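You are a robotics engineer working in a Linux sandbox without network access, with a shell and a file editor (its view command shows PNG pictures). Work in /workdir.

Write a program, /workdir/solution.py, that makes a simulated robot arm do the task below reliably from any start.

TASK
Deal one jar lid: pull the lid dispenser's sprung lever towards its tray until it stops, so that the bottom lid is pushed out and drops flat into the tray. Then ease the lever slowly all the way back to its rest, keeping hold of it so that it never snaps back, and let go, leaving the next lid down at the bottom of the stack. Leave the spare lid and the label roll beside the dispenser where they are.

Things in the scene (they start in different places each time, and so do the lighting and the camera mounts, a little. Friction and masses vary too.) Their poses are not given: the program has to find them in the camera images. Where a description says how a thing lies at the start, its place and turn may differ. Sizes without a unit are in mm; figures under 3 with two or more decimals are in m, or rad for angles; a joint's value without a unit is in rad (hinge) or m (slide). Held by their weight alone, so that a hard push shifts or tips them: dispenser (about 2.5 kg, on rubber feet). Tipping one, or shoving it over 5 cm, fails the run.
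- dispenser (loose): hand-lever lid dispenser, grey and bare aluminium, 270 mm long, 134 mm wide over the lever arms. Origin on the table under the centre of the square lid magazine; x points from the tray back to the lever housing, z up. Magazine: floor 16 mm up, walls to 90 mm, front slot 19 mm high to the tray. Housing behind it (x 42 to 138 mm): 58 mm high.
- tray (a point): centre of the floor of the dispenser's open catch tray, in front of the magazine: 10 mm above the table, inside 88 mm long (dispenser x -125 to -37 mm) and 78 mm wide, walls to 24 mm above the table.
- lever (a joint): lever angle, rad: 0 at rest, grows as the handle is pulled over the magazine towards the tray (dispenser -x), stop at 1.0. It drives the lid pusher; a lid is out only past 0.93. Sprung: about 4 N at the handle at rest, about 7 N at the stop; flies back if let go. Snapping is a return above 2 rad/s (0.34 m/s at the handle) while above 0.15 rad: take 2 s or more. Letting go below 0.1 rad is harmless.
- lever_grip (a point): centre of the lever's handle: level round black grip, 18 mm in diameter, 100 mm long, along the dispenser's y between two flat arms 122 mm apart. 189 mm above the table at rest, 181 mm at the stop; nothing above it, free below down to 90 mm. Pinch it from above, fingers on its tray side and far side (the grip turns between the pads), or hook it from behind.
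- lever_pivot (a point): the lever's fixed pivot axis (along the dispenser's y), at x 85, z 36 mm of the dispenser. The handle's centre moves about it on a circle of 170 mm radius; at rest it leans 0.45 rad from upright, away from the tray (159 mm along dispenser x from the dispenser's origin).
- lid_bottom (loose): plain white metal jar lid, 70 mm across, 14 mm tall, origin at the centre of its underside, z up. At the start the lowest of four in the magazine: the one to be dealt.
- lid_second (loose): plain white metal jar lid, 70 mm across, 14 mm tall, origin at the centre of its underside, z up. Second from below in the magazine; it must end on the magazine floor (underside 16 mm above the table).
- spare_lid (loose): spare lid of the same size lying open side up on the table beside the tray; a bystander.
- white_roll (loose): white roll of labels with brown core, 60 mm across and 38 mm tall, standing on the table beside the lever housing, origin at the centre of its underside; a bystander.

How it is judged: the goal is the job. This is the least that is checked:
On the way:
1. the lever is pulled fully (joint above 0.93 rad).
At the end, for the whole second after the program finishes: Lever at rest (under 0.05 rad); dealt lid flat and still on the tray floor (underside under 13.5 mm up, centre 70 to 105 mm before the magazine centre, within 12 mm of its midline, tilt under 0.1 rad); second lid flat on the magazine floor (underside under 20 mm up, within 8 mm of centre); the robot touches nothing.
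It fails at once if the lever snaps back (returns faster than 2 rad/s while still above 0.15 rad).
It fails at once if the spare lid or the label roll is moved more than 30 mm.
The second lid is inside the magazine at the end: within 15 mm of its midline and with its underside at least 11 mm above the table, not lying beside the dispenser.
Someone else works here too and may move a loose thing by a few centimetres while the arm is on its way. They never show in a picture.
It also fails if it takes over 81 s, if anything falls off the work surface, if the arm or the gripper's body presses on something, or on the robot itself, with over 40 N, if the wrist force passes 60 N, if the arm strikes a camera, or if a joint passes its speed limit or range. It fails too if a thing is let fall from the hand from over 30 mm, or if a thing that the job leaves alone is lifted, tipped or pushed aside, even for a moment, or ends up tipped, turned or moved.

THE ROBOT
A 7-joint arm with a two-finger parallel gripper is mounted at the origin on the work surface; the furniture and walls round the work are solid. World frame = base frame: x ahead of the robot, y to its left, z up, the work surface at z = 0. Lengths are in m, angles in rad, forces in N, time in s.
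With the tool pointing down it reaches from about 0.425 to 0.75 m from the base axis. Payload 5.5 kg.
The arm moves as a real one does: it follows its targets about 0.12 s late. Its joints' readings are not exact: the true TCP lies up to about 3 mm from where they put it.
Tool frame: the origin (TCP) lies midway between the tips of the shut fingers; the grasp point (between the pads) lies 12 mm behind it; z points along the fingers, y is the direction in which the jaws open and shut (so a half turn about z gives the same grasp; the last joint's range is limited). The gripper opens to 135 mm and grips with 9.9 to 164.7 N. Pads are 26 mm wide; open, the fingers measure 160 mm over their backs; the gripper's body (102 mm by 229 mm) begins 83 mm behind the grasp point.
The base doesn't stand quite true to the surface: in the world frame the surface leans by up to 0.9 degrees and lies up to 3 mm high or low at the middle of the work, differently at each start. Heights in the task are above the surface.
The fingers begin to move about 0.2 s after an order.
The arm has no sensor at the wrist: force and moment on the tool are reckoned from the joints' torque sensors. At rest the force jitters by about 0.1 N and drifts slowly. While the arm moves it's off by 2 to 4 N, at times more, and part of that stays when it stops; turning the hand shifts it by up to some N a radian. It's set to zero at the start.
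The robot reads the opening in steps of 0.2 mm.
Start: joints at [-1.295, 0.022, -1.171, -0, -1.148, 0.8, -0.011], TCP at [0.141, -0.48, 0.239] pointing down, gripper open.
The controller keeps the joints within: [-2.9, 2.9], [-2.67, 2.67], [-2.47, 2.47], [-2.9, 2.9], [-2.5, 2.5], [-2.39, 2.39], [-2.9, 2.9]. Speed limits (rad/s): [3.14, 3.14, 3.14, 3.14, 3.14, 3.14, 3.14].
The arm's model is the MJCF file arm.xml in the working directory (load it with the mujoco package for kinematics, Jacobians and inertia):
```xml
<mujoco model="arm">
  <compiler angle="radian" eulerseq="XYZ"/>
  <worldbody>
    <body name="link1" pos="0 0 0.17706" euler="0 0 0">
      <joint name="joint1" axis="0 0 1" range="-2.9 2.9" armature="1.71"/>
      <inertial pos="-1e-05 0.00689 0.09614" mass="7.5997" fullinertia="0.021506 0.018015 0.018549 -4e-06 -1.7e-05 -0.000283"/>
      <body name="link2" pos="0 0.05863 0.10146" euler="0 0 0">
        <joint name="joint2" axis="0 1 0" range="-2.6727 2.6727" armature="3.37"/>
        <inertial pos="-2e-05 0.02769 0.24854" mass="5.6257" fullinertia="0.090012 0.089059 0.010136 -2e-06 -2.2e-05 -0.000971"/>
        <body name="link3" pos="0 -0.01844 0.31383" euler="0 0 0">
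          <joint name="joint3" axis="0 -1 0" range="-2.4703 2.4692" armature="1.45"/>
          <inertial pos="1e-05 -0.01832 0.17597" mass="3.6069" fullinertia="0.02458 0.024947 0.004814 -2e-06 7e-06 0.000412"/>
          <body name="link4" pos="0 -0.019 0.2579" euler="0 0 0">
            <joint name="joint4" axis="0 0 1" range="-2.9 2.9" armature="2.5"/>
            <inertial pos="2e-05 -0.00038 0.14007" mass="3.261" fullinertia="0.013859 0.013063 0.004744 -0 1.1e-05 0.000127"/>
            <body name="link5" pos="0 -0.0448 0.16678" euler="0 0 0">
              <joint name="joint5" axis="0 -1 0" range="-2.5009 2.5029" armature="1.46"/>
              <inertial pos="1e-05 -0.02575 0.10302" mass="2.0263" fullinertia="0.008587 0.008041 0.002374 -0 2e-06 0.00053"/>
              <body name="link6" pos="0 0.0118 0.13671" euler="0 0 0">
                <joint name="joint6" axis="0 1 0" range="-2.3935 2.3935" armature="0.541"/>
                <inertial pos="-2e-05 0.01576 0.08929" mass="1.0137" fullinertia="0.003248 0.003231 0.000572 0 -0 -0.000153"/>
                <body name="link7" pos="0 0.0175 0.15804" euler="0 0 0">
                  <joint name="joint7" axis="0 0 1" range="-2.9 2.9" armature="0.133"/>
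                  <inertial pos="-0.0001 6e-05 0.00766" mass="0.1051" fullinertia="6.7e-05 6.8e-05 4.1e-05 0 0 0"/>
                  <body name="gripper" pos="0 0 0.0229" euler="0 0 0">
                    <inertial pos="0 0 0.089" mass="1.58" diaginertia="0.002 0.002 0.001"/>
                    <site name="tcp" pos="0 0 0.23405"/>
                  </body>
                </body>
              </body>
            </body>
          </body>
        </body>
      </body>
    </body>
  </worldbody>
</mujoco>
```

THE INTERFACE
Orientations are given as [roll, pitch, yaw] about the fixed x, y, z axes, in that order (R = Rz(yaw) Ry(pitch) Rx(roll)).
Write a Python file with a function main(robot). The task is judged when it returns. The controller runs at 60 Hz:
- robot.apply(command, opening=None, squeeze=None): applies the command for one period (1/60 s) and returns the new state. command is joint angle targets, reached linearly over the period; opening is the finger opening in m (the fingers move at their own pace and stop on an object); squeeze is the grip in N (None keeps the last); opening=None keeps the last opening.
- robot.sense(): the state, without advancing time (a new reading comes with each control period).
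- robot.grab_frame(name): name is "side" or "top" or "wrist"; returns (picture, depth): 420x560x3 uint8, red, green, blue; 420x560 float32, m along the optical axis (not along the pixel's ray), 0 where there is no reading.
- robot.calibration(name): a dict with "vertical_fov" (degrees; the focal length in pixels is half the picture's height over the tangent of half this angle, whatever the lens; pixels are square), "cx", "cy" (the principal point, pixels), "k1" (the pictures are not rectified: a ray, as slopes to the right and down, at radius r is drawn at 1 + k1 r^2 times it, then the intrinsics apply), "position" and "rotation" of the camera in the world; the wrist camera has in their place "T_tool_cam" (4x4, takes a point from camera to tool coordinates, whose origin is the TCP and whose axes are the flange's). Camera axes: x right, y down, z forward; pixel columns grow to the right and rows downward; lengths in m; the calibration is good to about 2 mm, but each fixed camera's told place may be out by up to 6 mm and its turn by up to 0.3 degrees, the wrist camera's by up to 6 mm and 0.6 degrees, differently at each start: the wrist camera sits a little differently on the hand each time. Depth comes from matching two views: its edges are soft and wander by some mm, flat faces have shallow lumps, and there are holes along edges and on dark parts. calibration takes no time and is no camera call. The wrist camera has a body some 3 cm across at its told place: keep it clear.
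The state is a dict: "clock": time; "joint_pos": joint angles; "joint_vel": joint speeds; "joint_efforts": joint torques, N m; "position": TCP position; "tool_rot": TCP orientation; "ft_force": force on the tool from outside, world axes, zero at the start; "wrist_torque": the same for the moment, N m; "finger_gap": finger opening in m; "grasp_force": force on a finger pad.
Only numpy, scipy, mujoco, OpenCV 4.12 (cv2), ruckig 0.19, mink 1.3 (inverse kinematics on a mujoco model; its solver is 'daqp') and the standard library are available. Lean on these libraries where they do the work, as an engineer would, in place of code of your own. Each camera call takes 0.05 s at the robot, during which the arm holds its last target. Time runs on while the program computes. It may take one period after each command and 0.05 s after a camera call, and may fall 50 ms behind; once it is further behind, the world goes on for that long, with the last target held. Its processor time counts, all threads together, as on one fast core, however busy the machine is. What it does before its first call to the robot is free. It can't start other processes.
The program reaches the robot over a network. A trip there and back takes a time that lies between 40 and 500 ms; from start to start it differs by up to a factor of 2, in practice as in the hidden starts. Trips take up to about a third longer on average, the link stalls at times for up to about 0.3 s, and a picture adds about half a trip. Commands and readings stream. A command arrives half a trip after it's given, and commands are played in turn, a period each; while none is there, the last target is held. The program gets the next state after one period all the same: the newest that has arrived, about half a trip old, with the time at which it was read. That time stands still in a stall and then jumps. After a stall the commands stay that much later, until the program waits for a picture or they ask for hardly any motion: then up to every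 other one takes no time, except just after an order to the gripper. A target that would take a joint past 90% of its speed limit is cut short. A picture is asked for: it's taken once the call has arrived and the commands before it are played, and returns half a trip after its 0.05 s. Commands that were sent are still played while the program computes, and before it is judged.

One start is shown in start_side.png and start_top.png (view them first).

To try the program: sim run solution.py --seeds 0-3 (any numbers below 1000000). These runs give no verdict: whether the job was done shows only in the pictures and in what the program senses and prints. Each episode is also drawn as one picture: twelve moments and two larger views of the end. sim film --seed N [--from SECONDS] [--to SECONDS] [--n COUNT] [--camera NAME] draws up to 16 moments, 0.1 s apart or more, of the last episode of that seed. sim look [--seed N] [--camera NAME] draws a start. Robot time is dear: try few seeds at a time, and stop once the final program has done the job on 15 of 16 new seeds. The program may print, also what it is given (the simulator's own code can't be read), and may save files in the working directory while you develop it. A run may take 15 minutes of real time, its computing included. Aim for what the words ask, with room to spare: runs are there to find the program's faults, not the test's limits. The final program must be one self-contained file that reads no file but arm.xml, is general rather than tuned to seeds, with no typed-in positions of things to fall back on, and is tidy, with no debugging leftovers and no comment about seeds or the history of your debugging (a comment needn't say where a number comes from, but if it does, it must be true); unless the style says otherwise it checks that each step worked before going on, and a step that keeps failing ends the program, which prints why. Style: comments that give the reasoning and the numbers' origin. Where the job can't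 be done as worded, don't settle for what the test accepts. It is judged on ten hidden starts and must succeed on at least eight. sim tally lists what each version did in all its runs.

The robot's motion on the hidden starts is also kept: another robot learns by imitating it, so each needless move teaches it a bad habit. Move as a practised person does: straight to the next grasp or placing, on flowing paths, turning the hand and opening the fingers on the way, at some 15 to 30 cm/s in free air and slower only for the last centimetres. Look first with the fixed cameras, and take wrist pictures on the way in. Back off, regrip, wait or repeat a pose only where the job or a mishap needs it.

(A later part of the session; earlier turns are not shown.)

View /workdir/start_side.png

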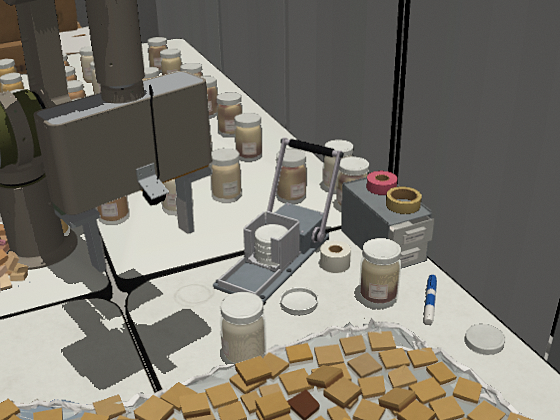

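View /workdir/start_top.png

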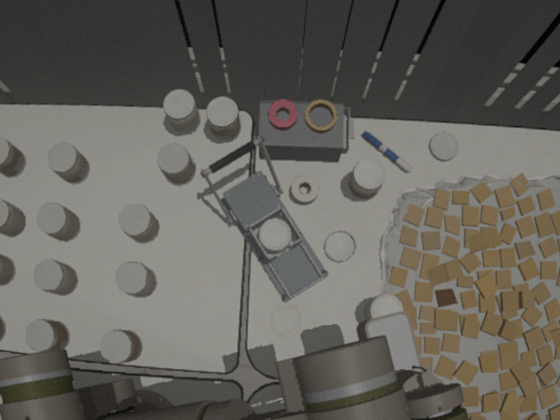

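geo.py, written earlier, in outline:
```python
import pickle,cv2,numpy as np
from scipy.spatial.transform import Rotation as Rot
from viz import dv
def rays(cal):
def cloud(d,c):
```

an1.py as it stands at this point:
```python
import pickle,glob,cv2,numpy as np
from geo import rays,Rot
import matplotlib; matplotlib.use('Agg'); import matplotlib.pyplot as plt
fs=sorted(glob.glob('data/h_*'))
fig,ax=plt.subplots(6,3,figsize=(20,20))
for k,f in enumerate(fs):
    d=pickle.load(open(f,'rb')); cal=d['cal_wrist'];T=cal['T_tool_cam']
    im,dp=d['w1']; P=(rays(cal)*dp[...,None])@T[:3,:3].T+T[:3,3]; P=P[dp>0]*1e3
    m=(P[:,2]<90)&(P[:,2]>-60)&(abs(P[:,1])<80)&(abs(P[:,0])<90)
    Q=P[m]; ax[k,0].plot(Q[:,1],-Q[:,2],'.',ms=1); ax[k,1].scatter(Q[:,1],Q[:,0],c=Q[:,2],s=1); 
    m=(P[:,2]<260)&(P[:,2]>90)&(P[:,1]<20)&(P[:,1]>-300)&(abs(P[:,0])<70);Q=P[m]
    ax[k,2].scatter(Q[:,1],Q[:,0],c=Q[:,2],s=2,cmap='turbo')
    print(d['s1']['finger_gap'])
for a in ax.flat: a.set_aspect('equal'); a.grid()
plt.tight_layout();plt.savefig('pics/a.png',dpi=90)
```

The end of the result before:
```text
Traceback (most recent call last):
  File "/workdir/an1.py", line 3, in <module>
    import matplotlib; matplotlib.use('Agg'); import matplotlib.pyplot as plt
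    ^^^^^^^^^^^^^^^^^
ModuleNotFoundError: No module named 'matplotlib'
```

```bash
cd /workdir; cat > an1.py <<'E'
import pickle,glob,cv2,numpy as np
from geo import rays,Rot
def scat(x,y,c,xl,yl,s,cl):
    W=int((xl[1]-xl[0])*s);H=int((yl[1]-yl[0])*s); I=np.full((H,W,3),255,np.uint8)
    for g in range(-500,500,10):
        col=(150,150,150) if g%50==0 else (225,225,225)
        cv2.line(I,(int((g-xl[0])*s),0),(int((g-xl[0])*s),H),col);cv2.line(I,(0,int((yl[1]-g)*s)),(W,int((yl[1]-g)*s)),col)
    C=cv2.applyColorMap(np.clip((c-cl[0])/(cl[1]-cl[0])*255,0,255).astype(np.uint8)[:,None],cv2.COLORMAP_TURBO)[:,0]
    j=((x-xl[0])*s).astype(int);i=((yl[1]-y)*s).astype(int);m=(i>=0)&(i<H-1)&(j>=0)&(j<W-1)
    for a in(0,1):
      for b in (0,1): I[i[m]+a,j[m]+b]=C[m]
    return I
if __name__=='__main__':
  fs=sorted(glob.glob('data/h_*'));rows=[]
  for k,f in enumerate(fs[:4]):
    d=pickle.load(open(f,'rb')); cal=d['cal_wrist'];T=cal['T_tool_cam']
    im,dp=d['w1']; P=(rays(cal)*dp[...,None])@T[:3,:3].T+T[:3,3]; P=P[dp>0]*1e3
    m=(P[:,2]<90)&(P[:,2]>-80)&(abs(P[:,1])<80)&(abs(P[:,0])<90)
    Q=P[m]; a=scat(Q[:,1],-Q[:,2],Q[:,0],(-80,80),(-80,80),3,(-50,50)); b=scat(Q[:,1],Q[:,0],Q[:,2],(-80,80),(-80,80),3,(-80,80))
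    m=(P[:,2]<260)&(P[:,2]>90);Q=P[m]
    c=scat(Q[:,1],Q[:,0],Q[:,2],(-300,20),(-80,80),3,(140,255))
    rows.append(np.hstack([a,b,c]))
    print(d['s1']['finger_gap'])
  cv2.imwrite('pics/a.png',np.vstack(rows))
E
python an1.py
```

View /workdir/pics/a.png

```text
0.09000000000000001
0.09000000000000001
0.09000000000000001
0.09000000000000001
```

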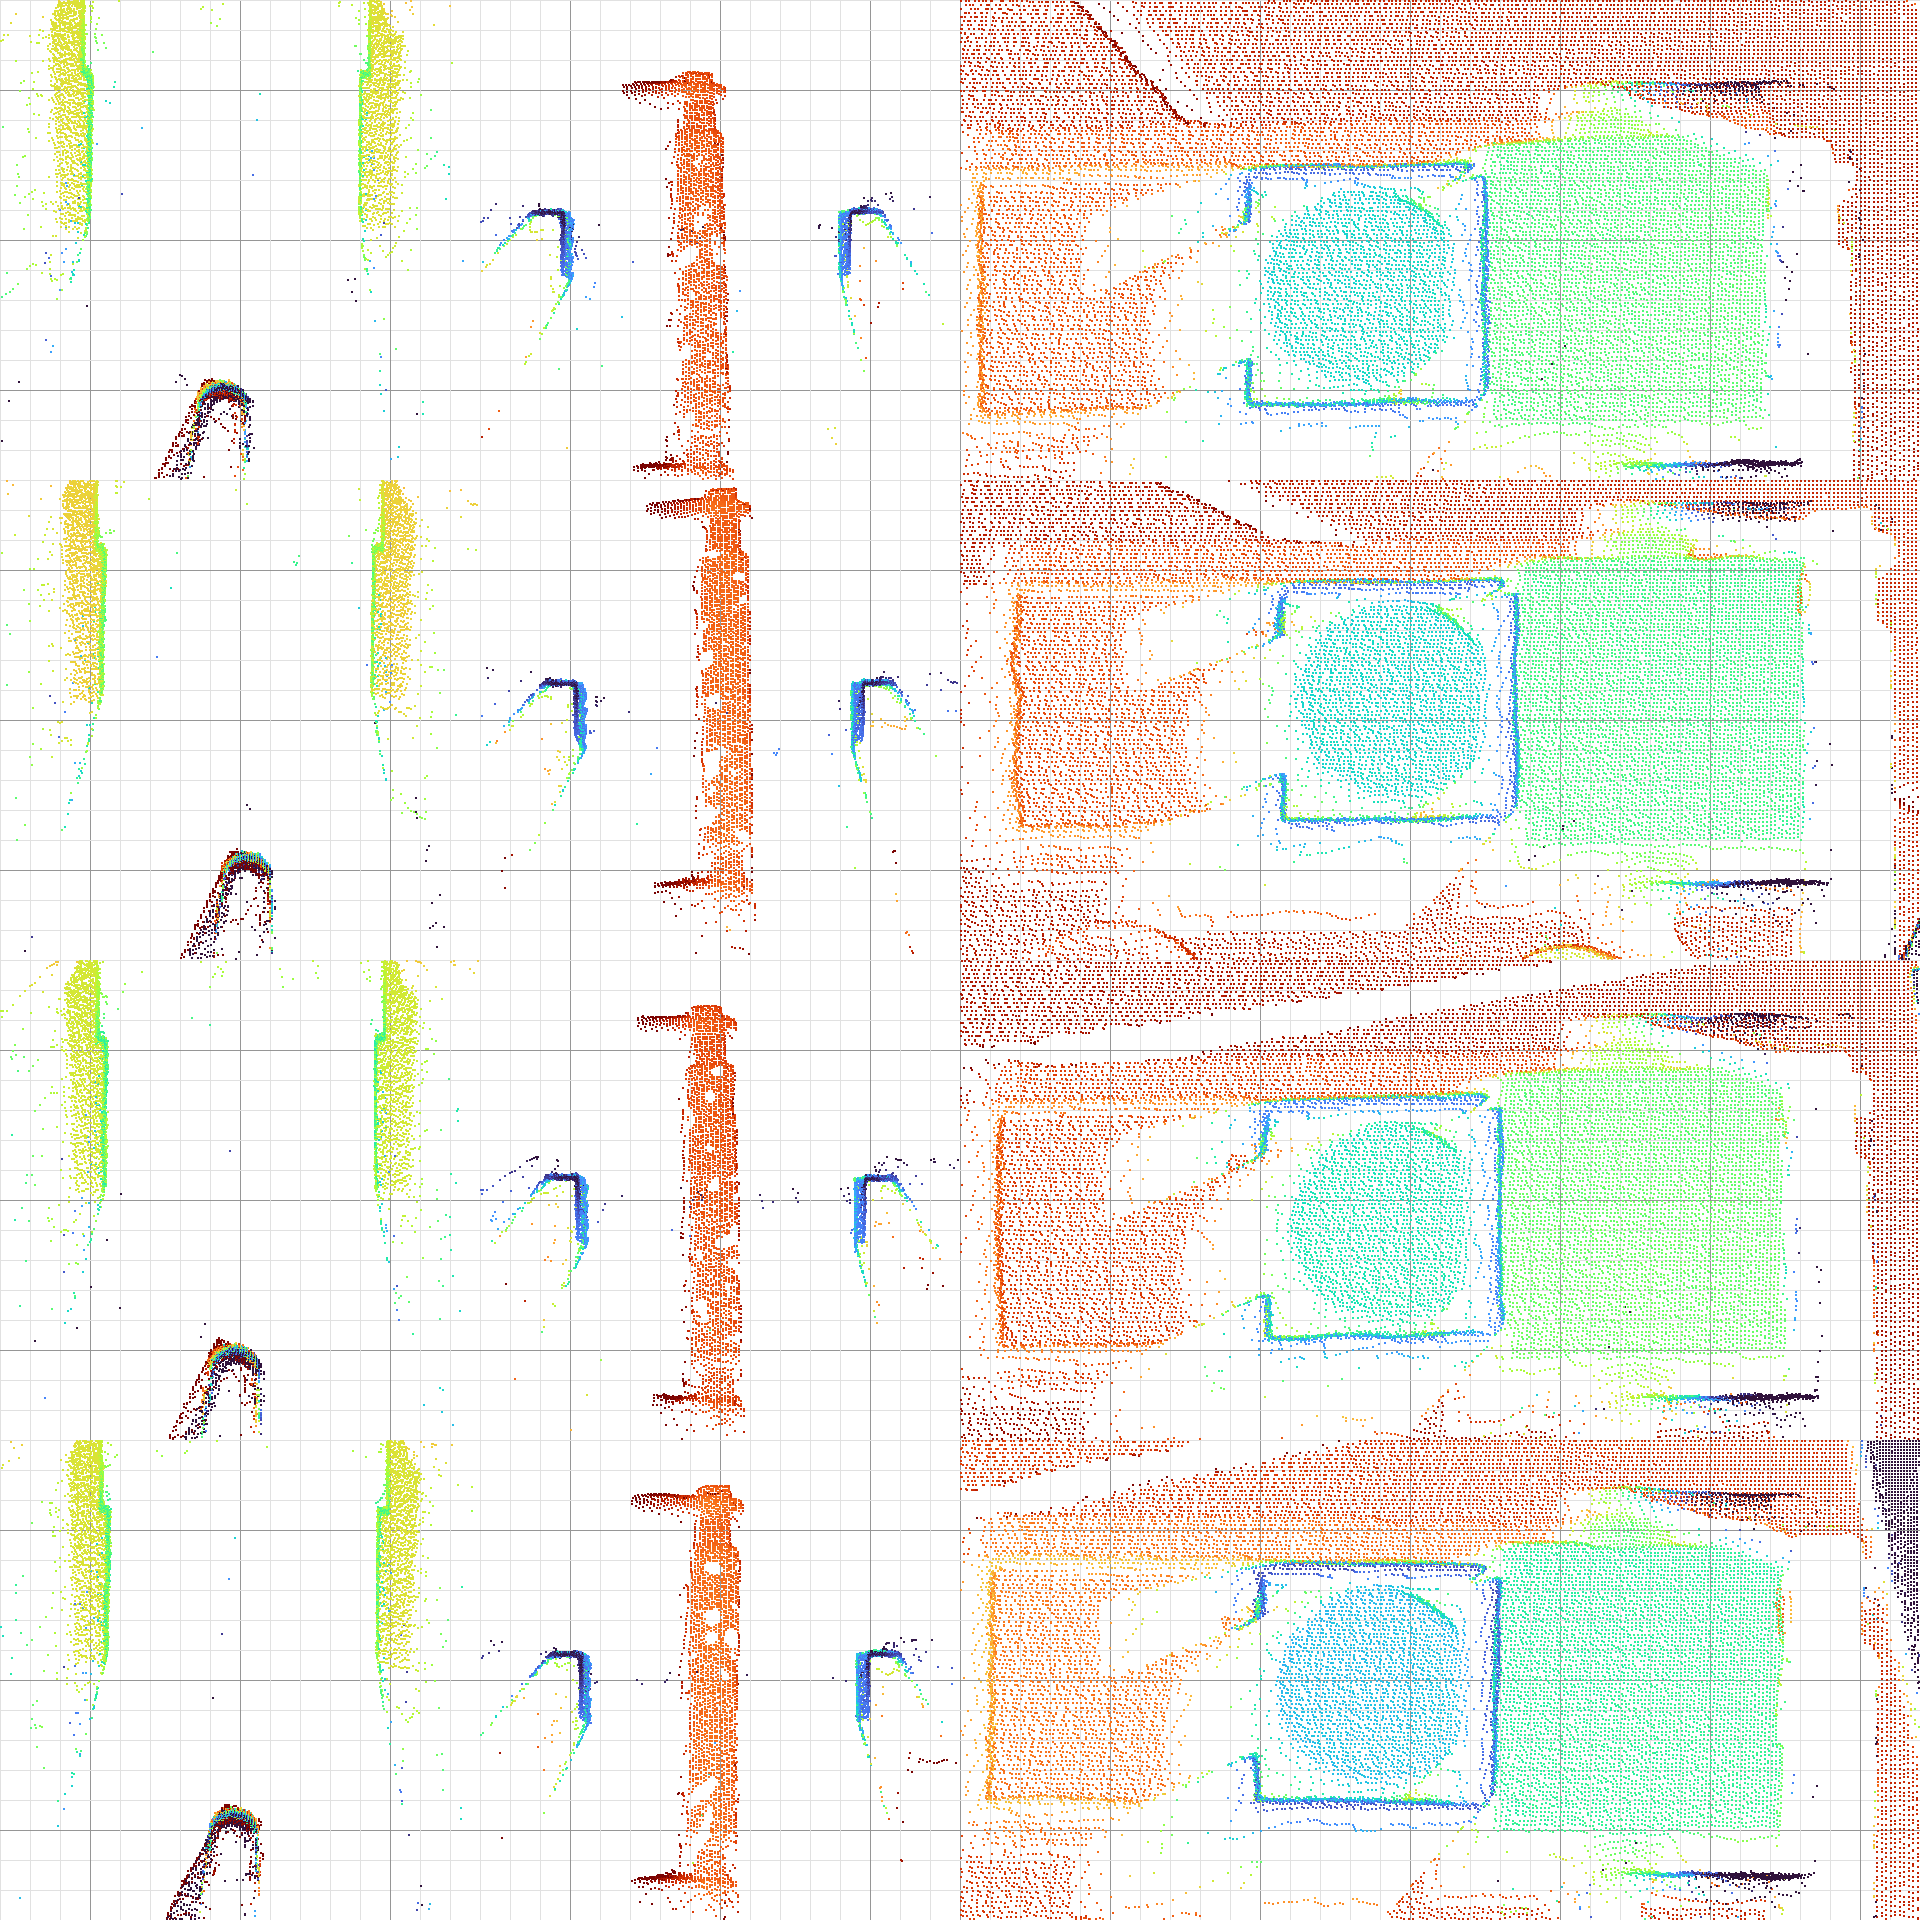

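```bash
cd /workdir; cat > an2.py <<'E'
import pickle,glob,cv2,numpy as np
from geo import rays,Rot
from an1 import scat
def plane(P,tol=(3,1.5,1)):
    k=np.ones(len(P),bool)
    for t in (1e9,)+tol:
        if t<1e9: k=abs((P-c)@n)<t
        c=P[k].mean(0); n=np.linalg.svd(P[k]-c,full_matrices=False)[2][2]
    return c,n,((P[k]-c)@n).std(),k.mean()
fs=sorted(glob.glob('data/h_*'))
for f in fs:
  d=pickle.load(open(f,'rb')); cal=d['cal_wrist'];T=cal['T_tool_cam']
  for key in('w1','w1b'):
    im,dp=d[key]; G=((rays(cal)*dp[...,None])@T[:3,:3].T+T[:3,3])*1e3; P=G[dp>0]
    B=G[345:][dp[345:]>0]
    c,n,s,fr=plane(B); n*=np.sign(n[0])
    out='body c %s yaw %.2f pitch %.2f sd %.2f'%(c.round(1),np.degrees(n[1]),np.degrees(n[2]),s)
    F=P[(P[:,2]>-48)&(P[:,2]<-12)&(abs(P[:,0])<25)&(abs(P[:,1])<70)]
    r=[]
    for sg in(-1,1):
        Q=F[F[:,1]*sg>0]; top=np.percentile(Q[:,0],90); pad=Q[(Q[:,0]<top-4)&(Q[:,0]>top-16)]; y=np.median(pad[:,1])
        side=Q[((Q[:,1]-y)*sg>3)&((Q[:,1]-y)*sg<10)]; r.append((y,np.median(side[:,0]),len(pad),len(side)))
    print(out,'mid %.2f gap %.2f fyaw %.2f sidex %.1f'%((r[0][0]+r[1][0])/2,r[1][0]-r[0][0],-np.degrees((r[1][1]-r[0][1])/103),r[0][1]),r[0][2:],r[1][2:])
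E
python an2.py
```

```text
body c [  31.    11.  -134.9] yaw -0.13 pitch 0.47 sd 0.44 mid -5.17 gap 90.06 fyaw -0.16 sidex 9.4 (389, 333) (214, 342)
body c [  31.    11.  -134.9] yaw -0.12 pitch 0.39 sd 0.44 mid -5.07 gap 90.02 fyaw -0.26 sidex 9.3 (394, 333) (207, 345)
body c [  33.9   11.2 -137.9] yaw 0.01 pitch 0.50 sd 0.44 mid -1.03 gap 90.24 fyaw -0.09 sidex 12.6 (377, 332) (252, 338)
body c [  33.9   11.2 -137.9] yaw 0.02 pitch 0.51 sd 0.44 mid -1.02 gap 90.14 fyaw -0.07 sidex 12.6 (377, 332) (241, 350)
body c [  28.7   11.2 -132.7] yaw 0.28 pitch 0.29 sd 0.44 mid -0.10 gap 90.31 fyaw 0.14 sidex 7.9 (368, 340) (237, 343)
body c [  28.7   11.3 -132.7] yaw 0.27 pitch 0.19 sd 0.44 mid -0.15 gap 90.14 fyaw 0.26 sidex 8.0 (385, 334) (232, 340)
body c [  30.2   11.  -134.1] yaw -0.12 pitch 0.40 sd 0.44 mid 0.66 gap 90.16 fyaw -0.12 sidex 8.8 (362, 347) (251, 360)
body c [  30.2   11.  -134.1] yaw -0.12 pitch 0.37 sd 0.44 mid 0.68 gap 90.28 fyaw -0.19 sidex 8.8 (389, 340) (252, 356)
body c [  37.4   11.3 -141.3] yaw 0.30 pitch 0.43 sd 0.44 mid 0.37 gap 90.10 fyaw 0.23 sidex 16.7 (382, 323) (248, 340)
body c [  37.4   11.3 -141.3] yaw 0.31 pitch 0.40 sd 0.44 mid 0.42 gap 90.06 fyaw 0.23 sidex 16.7 (368, 326) (258, 329)
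body c [  34.6   10.9 -138.6] yaw -0.27 pitch 0.64 sd 0.44 mid -0.93 gap 89.90 fyaw -0.30 sidex 13.0 (397, 330) (233, 346)
body c [  34.6   11.  -138.6] yaw -0.27 pitch 0.63 sd 0.44 mid -0.86 gap 89.85 fyaw -0.31 sidex 12.9 (388, 333) (242, 337)
```

```bash
cd /workdir; cat > solution.py <<'E'
"""Deal one jar lid: pinch the dispenser's lever, pull it to its stop, ease it back.

  1. The top camera finds the lever's grip, the only slim bar at its height.
  2. The hand flows to just above it. One wrist picture there gives the dispenser's
     pose relative to the fingers, also if someone has moved it meanwhile.
  3. The hand pinches the grip, follows its circle to the stop, which it feels,
     and follows the circle slowly back. It stays upright: the grip turns in the pads.
  4. It lets go and lifts off; a last wrist picture checks the tray and the stack.

Units are m, rad, N and s. The "dispenser frame" is that of the task description.
"""
from collections import namedtuple

import cv2
import mink
import mujoco
import numpy as np
from scipy.spatial import cKDTree
from scipy.spatial.transform import Rotation

DT = 1 / 60
UP = np.array([0.0, 0.0, 1.0])

# The dispenser, from the task description.
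PIVOT = np.array([0.085, 0.0, 0.036])
LEVER_RADIUS = 0.170
LEVER_LEAN = 0.45
GRIP_RADIUS = 0.009
HALF_WIDTH = 0.067
HOUSING_TOP = 0.058
TRAY_FLOOR = 0.010
LID_HEIGHT = 0.014


class StepFailed(Exception):
    """A step did not work and trying again would not help."""


class Pose(namedtuple("Pose", "R t")):
    """A frame: its axes (columns of R) and origin in the parent frame."""

    def to_parent(self, points):
        return points @ self.R.T + self.t

    def to_local(self, points):
        return (points - self.t) @ self.R


def grip_centre(angle):
    """Centre of the grip in the dispenser frame at a lever angle."""
    lean = LEVER_LEAN - angle
    return PIVOT + LEVER_RADIUS * np.array([np.sin(lean), 0.0, np.cos(lean)])


GRIP_AT_REST = grip_centre(0.0)


# ---------------------------------------------------------------- seeing

def pixel_rays(cal):
    """Each pixel's ray (z = 1), the lens distortion undone by fixed-point iteration."""
    focal = 210 / np.tan(np.radians(cal["vertical_fov"]) / 2)
    u, v = np.meshgrid(np.arange(560) - cal["cx"], np.arange(420) - cal["cy"])
    drawn = (u * u + v * v) / focal ** 2
    scale = np.ones_like(drawn)
    for _ in range(8):
        scale = 1 + cal["k1"] * drawn / scale ** 2
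    return np.dstack([u / (focal * scale), v / (focal * scale), np.ones_like(u)])


def fit_table(points):
    """The table as a frame with z up. It lies within 2 cm of z = 0 and is the largest
    surface there, so a shrinking band round the fit sheds the low things on it."""
    low = points[np.abs(points[:, 2]) < 0.02][::10]
    if len(low) < 300:
        return None
    design = np.c_[low[:, :2], np.ones(len(low))]
    plane = np.array([0.0, 0.0, np.median(low[:, 2])])
    for band in (0.010, 0.006, 0.004, 0.003, 0.003):
        near = np.abs(design @ plane - low[:, 2]) < band
        plane = np.linalg.lstsq(design[near], low[near, 2], rcond=None)[0]
    return Pose(Rotation.from_rotvec([plane[1], -plane[0], 0]).as_matrix(), plane[2] * UP)


def level_share(local, x_range, half_width, height, tolerance):
    """Share of the points over a patch of the dispenser that lie at the given height."""
    over = ((local[:, 0] > x_range[0]) & (local[:, 0] < x_range[1])
            & (np.abs(local[:, 1]) < half_width) & (local[:, 2] < 0.1))
    if over.sum() < 30:
        return 0.0
    return np.mean(np.abs(local[over, 2] - height) < tolerance)


def find_dispenser(points, eye):
    """Rough pose of the dispenser (some mm, a degree or two) with its lever at rest."""
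    table = fit_table(points)
    if table is None:
        return None
    points, eye = table.to_local(points), table.to_local(eye)
    level = points[np.abs(points[:, 2] - GRIP_AT_REST[2] - 0.004) < 0.014, :2]
    if len(level) < 50:
        return None
    # Group the points at the grip's height, bridging the holes on the black rubber.
    cells = ((level - level.min(axis=0)) / 0.004).astype(int)
    grid = np.zeros(cells.max(axis=0) + 1, np.uint8)
    grid[cells[:, 0], cells[:, 1]] = 1
    count, labels = cv2.connectedComponents(cv2.dilate(grid, np.ones((5, 5), np.uint8)))
    labels = labels[cells[:, 0], cells[:, 1]]
    best, best_share = None, 0.6
    for label in range(1, count):
        bar = level[labels == label]
        if len(bar) < 50:
            continue
        middle = bar.mean(axis=0)
        along, across = np.linalg.svd(bar - middle, full_matrices=False)[2]
        along = along * np.sign(along @ (eye[:2] - middle))
        far, near = np.percentile((bar - middle) @ along, [0.5, 99.5])
        if not 0.06 < near - far < 0.16 or np.std((bar - middle) @ across) > 0.009:
            continue
        # Measure from the end nearer the camera: the hand may hide the other.
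        centre = middle + (near - HALF_WIDTH + 0.002) * along
        around = points[np.abs(points[:, :2] - centre).max(axis=1) < 0.15]
        # The housing's flat top tells on which side of the bar the dispenser lies.
        for x_axis in (across, -across):
            turn = Rotation.from_euler("z", np.arctan2(x_axis[1], x_axis[0])).as_matrix()
            pose = Pose(turn, np.append(centre - GRIP_AT_REST[0] * x_axis, 0.0))
            share = level_share(pose.to_local(around), (0.055, 0.125), 0.03, HOUSING_TOP, 0.01)
            if share > best_share:
                best, best_share = pose, share
    return best and Pose(table.R @ best.R, table.to_parent(best.t))


def camera_error_on_hand(points):
    """The wrist camera's mounting error, as the frame in which it sees the true tool.

    It is told to 6 mm and 0.6 degrees only, but it sees the open fingers: the pads'
    faces lie evenly about the tool's y = 0, and their near sides on a line along y.
    Those are the two errors that would strain the lever; the others only change
    where on the pads the grip sits."""
    pads = points[(np.abs(points - [0, 0, -0.030]) < [0.025, 0.070, 0.018]).all(axis=1)]
    corners = []
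    for side in (-1, 1):
        finger = pads[side * pads[:, 1] > 0.02]
        if len(finger) < 200:
            return None
        behind = np.percentile(finger[:, 0], 90) - finger[:, 0]
        face = np.median(finger[(behind > 0.004) & (behind < 0.016), 1])
        outside = side * (finger[:, 1] - face)
        corners.append([np.median(finger[(outside > 0.003) & (outside < 0.010), 0]), face])
    (x0, y0), (x1, y1) = corners
    turn = np.arctan2(x0 - x1, y1 - y0 + 0.013)
    return Pose(Rotation.from_euler("z", turn).as_matrix(), np.array([0, (y0 + y1) / 2, 0]))
E
cat > an3.py <<'E'
import pickle,glob,time
from solution import *
from an1 import scat
np.set_printoptions(precision=4,suppress=True,linewidth=150)
def ypr(p): return np.degrees(Rotation.from_matrix(p.R).as_euler('xyz')).round(2)
def wr(d,k='w1',s='s1'):
    cal=d['cal_wrist'];T=cal['T_tool_cam'];dp=d[k][1]
    P=Pose(T[:3,:3],T[:3,3]).to_parent((pixel_rays(cal)*dp[...,None])[dp>0])
    e=camera_error_on_hand(P); tool=Pose(Rotation.from_euler('xyz',d[s]['tool_rot']).as_matrix(),d[s]['position'])
    return tool.to_parent(e.to_local(P)),tool.to_parent(T[:3,3])
def fx(d,k='top',c='cal_top'):
    cal=d[c];dp=d[k][1]
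    return Pose(Rotation.from_euler('xyz',cal['rotation']).as_matrix(),cal['position']).to_parent((pixel_rays(cal)*dp[...,None])[dp>0]),cal['position']
if __name__=='__main__':
  allp=[]
  for f in sorted(glob.glob('data/h_*')):
    d=pickle.load(open(f,'rb'))
    P,e=fx(d);t=time.time();p=find_dispenser(P,e);print('top  ',p.to_parent(GRIP_AT_REST),ypr(p),round(time.time()-t,3))
    P,e=fx(d,'top2','cal_side');p=find_dispenser(P,e);print('side ',p and (p.to_parent(GRIP_AT_REST),ypr(p)))
    P,e=wr(d);p=find_dispenser(P,e);print('wrist',p.to_parent(GRIP_AT_REST),ypr(p))
    L=p.to_local(P)*1e3
    def med(ax,x,y,z): 
        m=(L[:,0]>x[0])&(L[:,0]<x[1])&(L[:,1]>y[0])&(L[:,1]<y[1])&(L[:,2]>z[0])&(L[:,2]<z[1]); return round(np.median(L[m,ax]),1) if m.any() else None,int(m.sum())
    print(' magfar',med(1,(-30,30),(-50,-25),(75,86)),'magnear',med(1,(-30,30),(30,55),(30,85)),'magback',med(0,(30,55),(-25,25),(62,86)),'armfar',med(1,(100,160),(-75,-52),(70,170)),'armnear',med(1,(100,160),(55,80),(70,170)),'trayend',med(0,(-135,-115),(-30,30),(13,21)),'front',med(0,(-50,-30),(-36,-22),(76,87)))
    print(' house',med(2,(55,125),(-30,30),(40,70)),'lid',med(2,(-20,20),(-20,20),(40,90)),'tray',med(2,(-120,-90),(-30,30),(0,30)),'grip',med(2,(156,162),(-45,45),(180,210)))
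    allp.append(L)
  L=allp[3]; L=L[(abs(L[:,1])<80)&(L[:,2]>3)&(L[:,2]<205)]
  cv2.imwrite('pics/a.png',np.vstack([scat(L[:,0],L[:,2],L[:,1],(-150,180),(0,210),5,(-70,70)),scat(L[:,0],L[:,1],L[:,2],(-150,180),(-80,80),5,(0,100))]))
E
python an3.py
```

View /workdir/pics/a.png

```text
top   [ 0.5075 -0.0852  0.1873] [ 0.35  0.74 47.38] 0.103
side  None
wrist [ 0.5135 -0.0923  0.1871] [ 0.58  0.63 48.17]
 magfar (np.float64(-43.2), 176) magnear (np.float64(35.7), 365) magback (np.float64(41.2), 295) armfar (np.float64(-65.4), 579) armnear (np.float64(61.1), 301) trayend (np.float64(-126.1), 178) front (np.float64(-37.7), 37)
 house (np.float64(58.5), 2485) lid (np.float64(70.0), 984) tray (np.float64(10.6), 812) grip (np.float64(198.4), 632)
top   [ 0.5612 -0.1932  0.1893] [-0.43 -0.18 23.29] 0.051
side  (array([ 0.5687, -0.1931,  0.1841]), array([-0.35, -0.83, 21.97]))
wrist [ 0.5611 -0.1847  0.1906] [-0.05 -0.59 24.46]
 magfar (np.float64(-41.7), 143) magnear (np.float64(37.5), 278) magback (np.float64(40.7), 329) armfar (np.float64(-65.3), 555) armnear (np.float64(60.1), 237) trayend (np.float64(-126.5), 184) front (np.float64(-37.2), 52)
 house (np.float64(58.4), 2604) lid (np.float64(69.9), 1028) tray (np.float64(10.4), 847) grip (np.float64(197.9), 742)
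top   [ 0.5792 -0.3094  0.1993] [  0.12  -0.05 -10.18] 0.051
side  None
wrist [ 0.578  -0.3084  0.186 ] [ 0.87 -0.22 -8.51]
 magfar (np.float64(-43.3), 168) magnear (np.float64(35.9), 337) magback (np.float64(40.7), 328) armfar (np.float64(-65.9), 549) armnear (np.float64(60.8), 274) trayend (np.float64(-126.3), 182) front (np.float64(-37.0), 42)
 house (np.float64(58.6), 2492) lid (np.float64(69.9), 966) tray (np.float64(10.7), 814) grip (np.float64(198.4), 657)
top   [ 0.5887 -0.3383  0.2005] [  0.01   0.13 -12.83] 0.05
side  (array([ 0.5836, -0.3364,  0.1907]), array([  0.19,  -0.19, -10.93]))
wrist [ 0.5873 -0.3355  0.1916] [  0.59   0.75 -12.8 ]
 magfar (np.float64(-42.1), 204) magnear (np.float64(37.4), 356) magback (np.float64(41.2), 313) armfar (np.float64(-65.6), 590) armnear (np.float64(61.1), 279) trayend (np.float64(-126.0), 197) front (np.float64(-38.5), 47)
 house (np.float64(58.6), 2565) lid (np.float64(70.0), 1022) tray (np.float64(10.7), 885) grip (np.float64(198.3), 613)
top   [ 0.6001 -0.2045  0.1875] [0.09 0.11 3.  ] 0.087
side  (array([ 0.596 , -0.2023,  0.1967]), array([ 0.39, -0.41,  3.75]))
wrist [ 0.6018 -0.191   0.1855] [1.01 0.01 4.83]
 magfar (np.float64(-41.8), 165) magnear (np.float64(37.2), 296) magback (np.float64(40.5), 323) armfar (np.float64(-65.6), 542) armnear (np.float64(60.7), 250) trayend (np.float64(-126.3), 162) front (np.float64(-37.3), 41)
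 house (np.float64(58.5), 2559) lid (np.float64(69.9), 1005) tray (np.float64(10.7), 838) grip (np.float64(198.0), 610)
top   [ 0.6045 -0.273   0.1845] [-0.42  0.67 -9.56] 0.058
side  None
wrist [ 0.6109 -0.2654  0.1857] [-0.18  0.74 -9.04]
 magfar (np.float64(-42.6), 176) magnear (np.float64(36.3), 269) magback (np.float64(40.6), 318) armfar (np.float64(-65.0), 555) armnear (np.float64(60.4), 247) trayend (np.float64(-125.8), 174) front (np.float64(-37.1), 49)
 house (np.float64(58.2), 2568) lid (np.float64(69.7), 1028) tray (np.float64(10.4), 867) grip (np.float64(197.5), 739)
```

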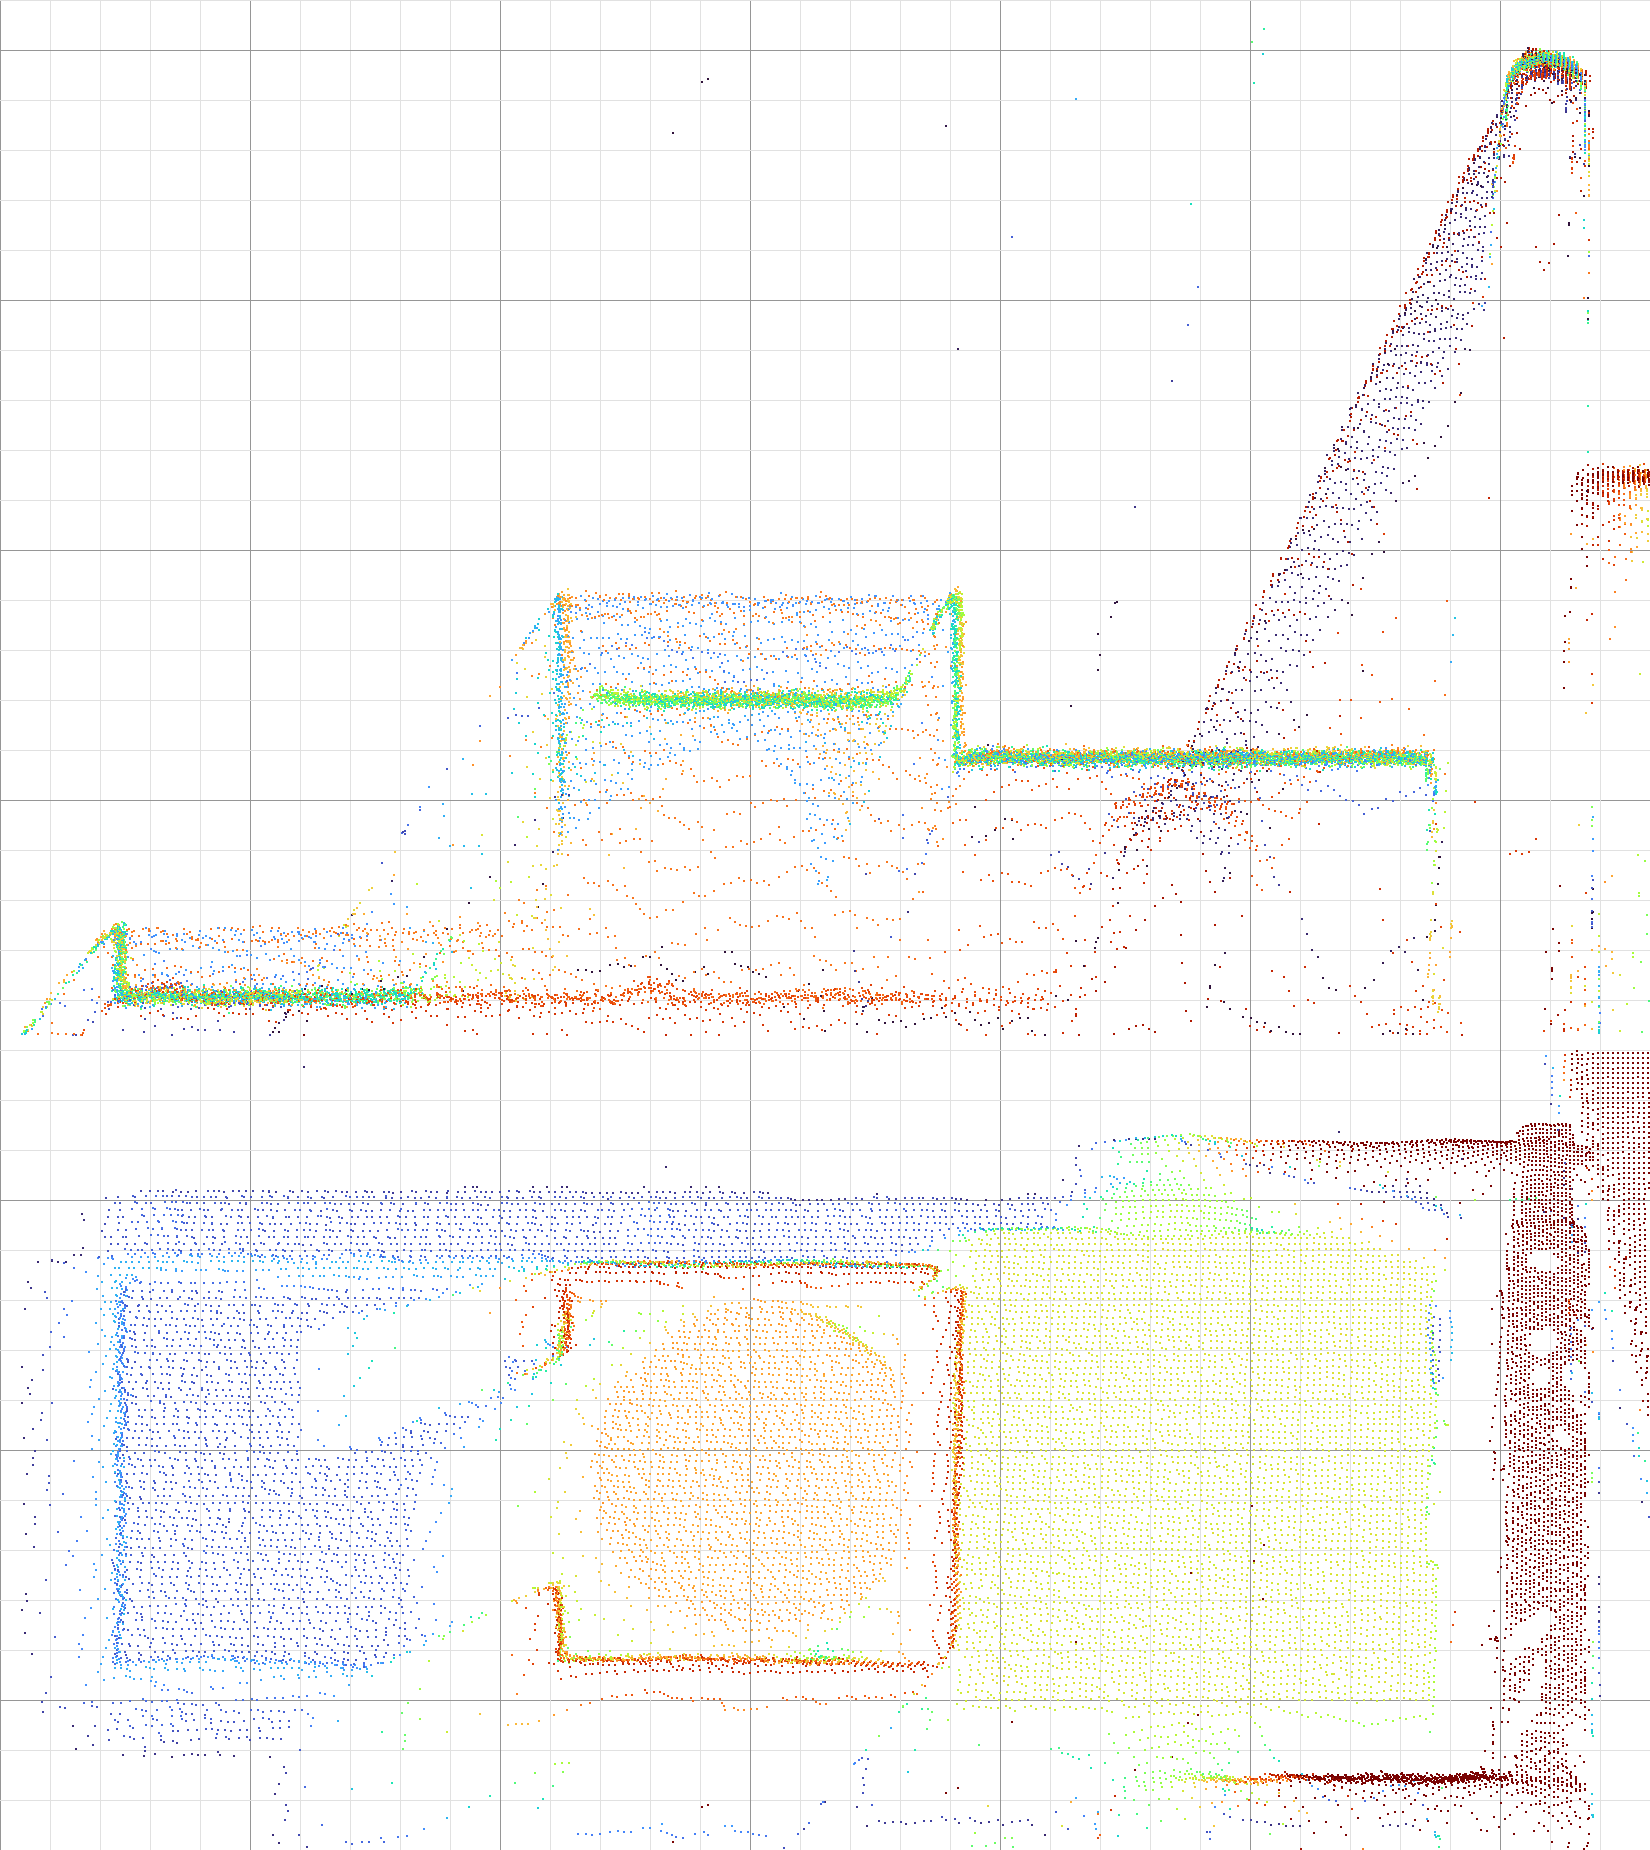

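```bash
cd /workdir; sed -i '/cKDTree/d; s/^import numpy as np/import numpy as np\nimport ruckig/' solution.py; cp solution.py part1.py; cat >> part1.py <<'E'


def upright_faces(side):
    """Flat faces seen from above the grip, with the camera on the dispenser's +y (side
    = 1) or -y: (axis of the normal, the face's place on it, a box on the face away
    from its soft edges, as centre and half size in mm). The magazine's side walls,
    37 mm inside and 42 mm outside, were measured in wrist depth pictures."""
    return [
        (0, (-125, 0, 17), (0, 32, 4)),           # tray's end wall
        (0, (42, 0, 74), (0, 32, 11)),            # magazine's back wall
        (1, (-95, -39 * side, 17), (25, 0, 4)),   # tray's far wall
        (1, (0, -37 * side, 80), (30, 0, 6)),     # magazine's far wall
        (1, (0, 42 * side, 58), (30, 0, 27)),     # magazine's near wall
        (1, (130, -61 * side, 120), (30, 0, 50)),  # far lever arm
    ]


def refine_dispenser(pose, points, eye):
    """Slide and turn the pose on the table until the dispenser's upright faces fit the
    points. Spread over 28 cm, they give its heading far better than the grip alone."""
    local = pose.to_local(points)
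    points = points[(np.abs(local - [0.02, 0, 0.093]) < [0.165, 0.08, 0.082]).all(axis=1)]
    faces = upright_faces(np.sign(pose.to_local(eye)[1]))
    for gate in (0.010, 0.006, 0.003, 0.002, 0.002):
        local = pose.to_local(points)
        rows, offsets, seen = [], [], [0, 0]
        for axis, centre, half in faces:
            centre, half = np.array(centre) / 1000, np.array(half) / 1000
            half[axis] = gate
            on = local[(np.abs(local - centre) < half).all(axis=1)]
            if len(on) < 40:
                continue
            seen[axis] += 1
            row = np.zeros((len(on), 3))
            row[:, axis] = 1
            row[:, 2] = on[:, 0] if axis else -on[:, 1]
            rows.append(row)
            offsets.append(on[:, axis] - centre[axis])
        if seen[0] < 2 or seen[1] < 2:
            return None
        dx, dy, turn = np.linalg.lstsq(np.vstack(rows), np.concatenate(offsets), rcond=None)[0]
        pose = Pose(pose.R @ Rotation.from_euler("z", turn).as_matrix(),
                    pose.to_parent(np.array([dx, dy, 0.0])))
    return pose
E
cp part1.py solution.py; cat > an4.py <<'E'
from an3 import *
for f in sorted(glob.glob('data/h_*')):
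    d=pickle.load(open(f,'rb'))
    for k,s in(('w1','s1'),('w1b','s1b')):
        P,e=wr(d,k,s);t=time.time();p=find_dispenser(P,e);t1=time.time();q=refine_dispenser(p,P,e);print(p.to_parent(GRIP_AT_REST),ypr(p),q.to_parent(GRIP_AT_REST),ypr(q),round(t1-t,3),round(time.time()-t1,3))
E
python an4.py
cat part1.py > probe3.py; cat >> probe3.py <<'E'
import pickle
def main(robot):
    m=mujoco.MjModel.from_xml_path('arm.xml'); cfg=mink.Configuration(m)
    ft=mink.FrameTask('tcp','site',1.0,0.5)
    ct=robot.calibration('top'); cw=robot.calibration('wrist'); rt=pixel_rays(ct); rw=pixel_rays(cw)
    s=robot.sense(); cfg.update(s['joint_pos'])
    dp=robot.grab_frame('top')[1]
    P=Pose(Rotation.from_euler('xyz',ct['rotation']).as_matrix(),ct['position']).to_parent((rt*dp[...,None])[dp>0])
    D=find_dispenser(P,ct['position'])
    log=[];pics={}; st={'p':s['position'].copy(),'y':s['tool_rot'][2],'tag':'a'}
    def cmd(pp,yy,op=None,sq=None,ang=0):
        ft.set_target(mink.SE3.from_rotation_and_translation(mink.SO3.from_rpy_radians(np.pi,0,yy),pp))
        for _ in range(2): cfg.integrate_inplace(mink.solve_ik(cfg,[ft],1.0,'daqp',1e-6),1.0)
        r=robot.apply(cfg.q.copy(),op,sq); log.append((st['tag'],ang,pp,r)); st['p'],st['y']=pp,yy
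    mj=lambda u:u**3*(10-15*u+6*u*u)
    def go(p,y,T,op):
        n=int(T*60); p0,y0=st['p'],st['y']
        for i in range(1,n+1): u=mj(i/n); cmd(p0+(p-p0)*u,y0+(y-y0)*u,op)
    yaw=lambda D:np.arctan2(D.R[1,0],D.R[0,0])+np.pi/2
    go(D.to_parent(GRIP_AT_REST)+0.045*UP,yaw(D),2.8,0.09)
    T=cw['T_tool_cam']
    def look(n):
        pics[n]=robot.grab_frame('wrist');dp=pics[n][1]; s=robot.sense(); pics[n+'s']=s
        return Pose(T[:3,:3],T[:3,3]).to_parent((rw*dp[...,None])[dp>0]),Pose(Rotation.from_euler('xyz',s['tool_rot']).as_matrix(),s['position'])
    P,tool=look('hover'); e=camera_error_on_hand(P); P=tool.to_parent(e.to_local(P)); eye=tool.to_parent(T[:3,3])
    D1=refine_dispenser(find_dispenser(P,eye),P,eye); print('moved',D.to_local(D1.to_parent(GRIP_AT_REST))-GRIP_AT_REST); D=D1
    tcp=lambda a:D.to_parent(grip_centre(a))-0.016*UP
    st['tag']='down';go(tcp(0.01),yaw(D),0.9,0.09)
    st['tag']='close'
    for i in range(90): cmd(st['p'],st['y'],0.0,12)
    def arc(a0,a1,T,f=mj):
        n=int(T*60)
        for i in range(1,n+1): a=a0+(a1-a0)*f(i/n); cmd(tcp(a),st['y'],ang=a)
    st['tag']='pull';arc(0.01,0.96,2.2)
    st['tag']='creep';arc(0.96,1.03,1.4,lambda u:u)
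    st['tag']='hold';arc(1.03,1.03,0.6); look('stop')
    st['tag']='back';arc(1.03,0.01,3.2);arc(0.01,0.01,0.5)
    st['tag']='open'
    for i in range(60): cmd(st['p'],st['y'],0.06)
    st['tag']='up';go(st['p']+0.07*UP,st['y'],0.9,0.06)
    P,tool=look('end'); P=tool.to_parent(e.to_local(P)); eye=tool.to_parent(T[:3,3])
    D1=refine_dispenser(find_dispenser(P,eye),P,eye); print('shoved',D.to_local(D1.t),yaw(D1)-yaw(D))
    pickle.dump(dict(log=log,pics=pics,D=tuple(D),cal_wrist=cw),open('data/r_%d.pkl'%(-D.t[1]*1e4),'wb'))
E
sim run probe3.py --seeds 0-1
```

```text
[ 0.5135 -0.0923  0.1871] [ 0.58  0.63 48.17] [ 0.5162 -0.0958  0.1871] [ 0.58  0.62 48.69] 0.088 0.075
[ 0.5124 -0.0928  0.187 ] [ 0.56  0.61 48.2 ] [ 0.5154 -0.0967  0.187 ] [ 0.56  0.61 48.42] 0.08 0.065
[ 0.5611 -0.1847  0.1906] [-0.05 -0.59 24.46] [ 0.5619 -0.1893  0.1906] [-0.05 -0.59 24.33] 0.091 0.064
[ 0.5602 -0.1854  0.1905] [-0.05 -0.6  24.06] [ 0.5611 -0.1898  0.1905] [-0.05 -0.6  24.33] 0.09 0.063
[ 0.578  -0.3084  0.186 ] [ 0.87 -0.22 -8.51] [ 0.5761 -0.3128  0.1859] [ 0.87 -0.22 -8.06] 0.089 0.071
[ 0.5775 -0.3082  0.186 ] [ 0.86 -0.24 -8.21] [ 0.5755 -0.3129  0.1859] [ 0.86 -0.24 -7.83] 0.057 0.074
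[ 0.5873 -0.3355  0.1916] [  0.59   0.75 -12.8 ] [ 0.5856 -0.3401  0.1916] [  0.59   0.75 -12.93] 0.068 0.067
[ 0.5865 -0.3355  0.1918] [  0.58   0.72 -12.92] [ 0.5848 -0.3404  0.1918] [  0.58   0.72 -13.02] 0.058 0.07
[ 0.6018 -0.191   0.1855] [1.01 0.01 4.83] [ 0.601  -0.1959  0.1854] [1.01 0.01 4.76] 0.098 0.067
[ 0.6012 -0.1916  0.1855] [ 1.   -0.01  4.9 ] [ 0.6001 -0.1962  0.1854] [ 1.   -0.01  4.75] 0.119 0.078
[ 0.6109 -0.2654  0.1857] [-0.18  0.74 -9.04] [ 0.6091 -0.2689  0.1857] [-0.17  0.74 -8.51] 0.065 0.067
[ 0.6097 -0.2658  0.1857] [-0.18  0.7  -8.78] [ 0.6081 -0.2692  0.1857] [-0.18  0.7  -8.48] 0.064 0.07
seed 0: ran (18.79 s, 0.06 s of it while the program computed)
  peaks (forces smoothed over 0.04 s; joint_speed as a share of its limit): {'wrist_N': 17.0, 'joint_speed': 0.28}
  printed:
    moved [-0.0026859  -0.00233997 -0.00892633]
    shoved [-0.00444869 -0.00248572  0.00124307] 0.00467768561193016
seed 1: ran (19.26 s, 0.05 s of it while the program computed)
  peaks (forces smoothed over 0.04 s; joint_speed as a share of its limit): {'wrist_N': 24.37, 'joint_speed': 0.26}
  printed:
    moved [-0.001419   -0.01356658 -0.00012846]
    shoved [0.00271841 0.00462278 0.00146534] 0.0024840074333956075
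seed 0 drawn, picture: /workdir/pics/film_14_0.png
seed 1 drawn, picture: /workdir/pics/film_14_1.png
2 run
```

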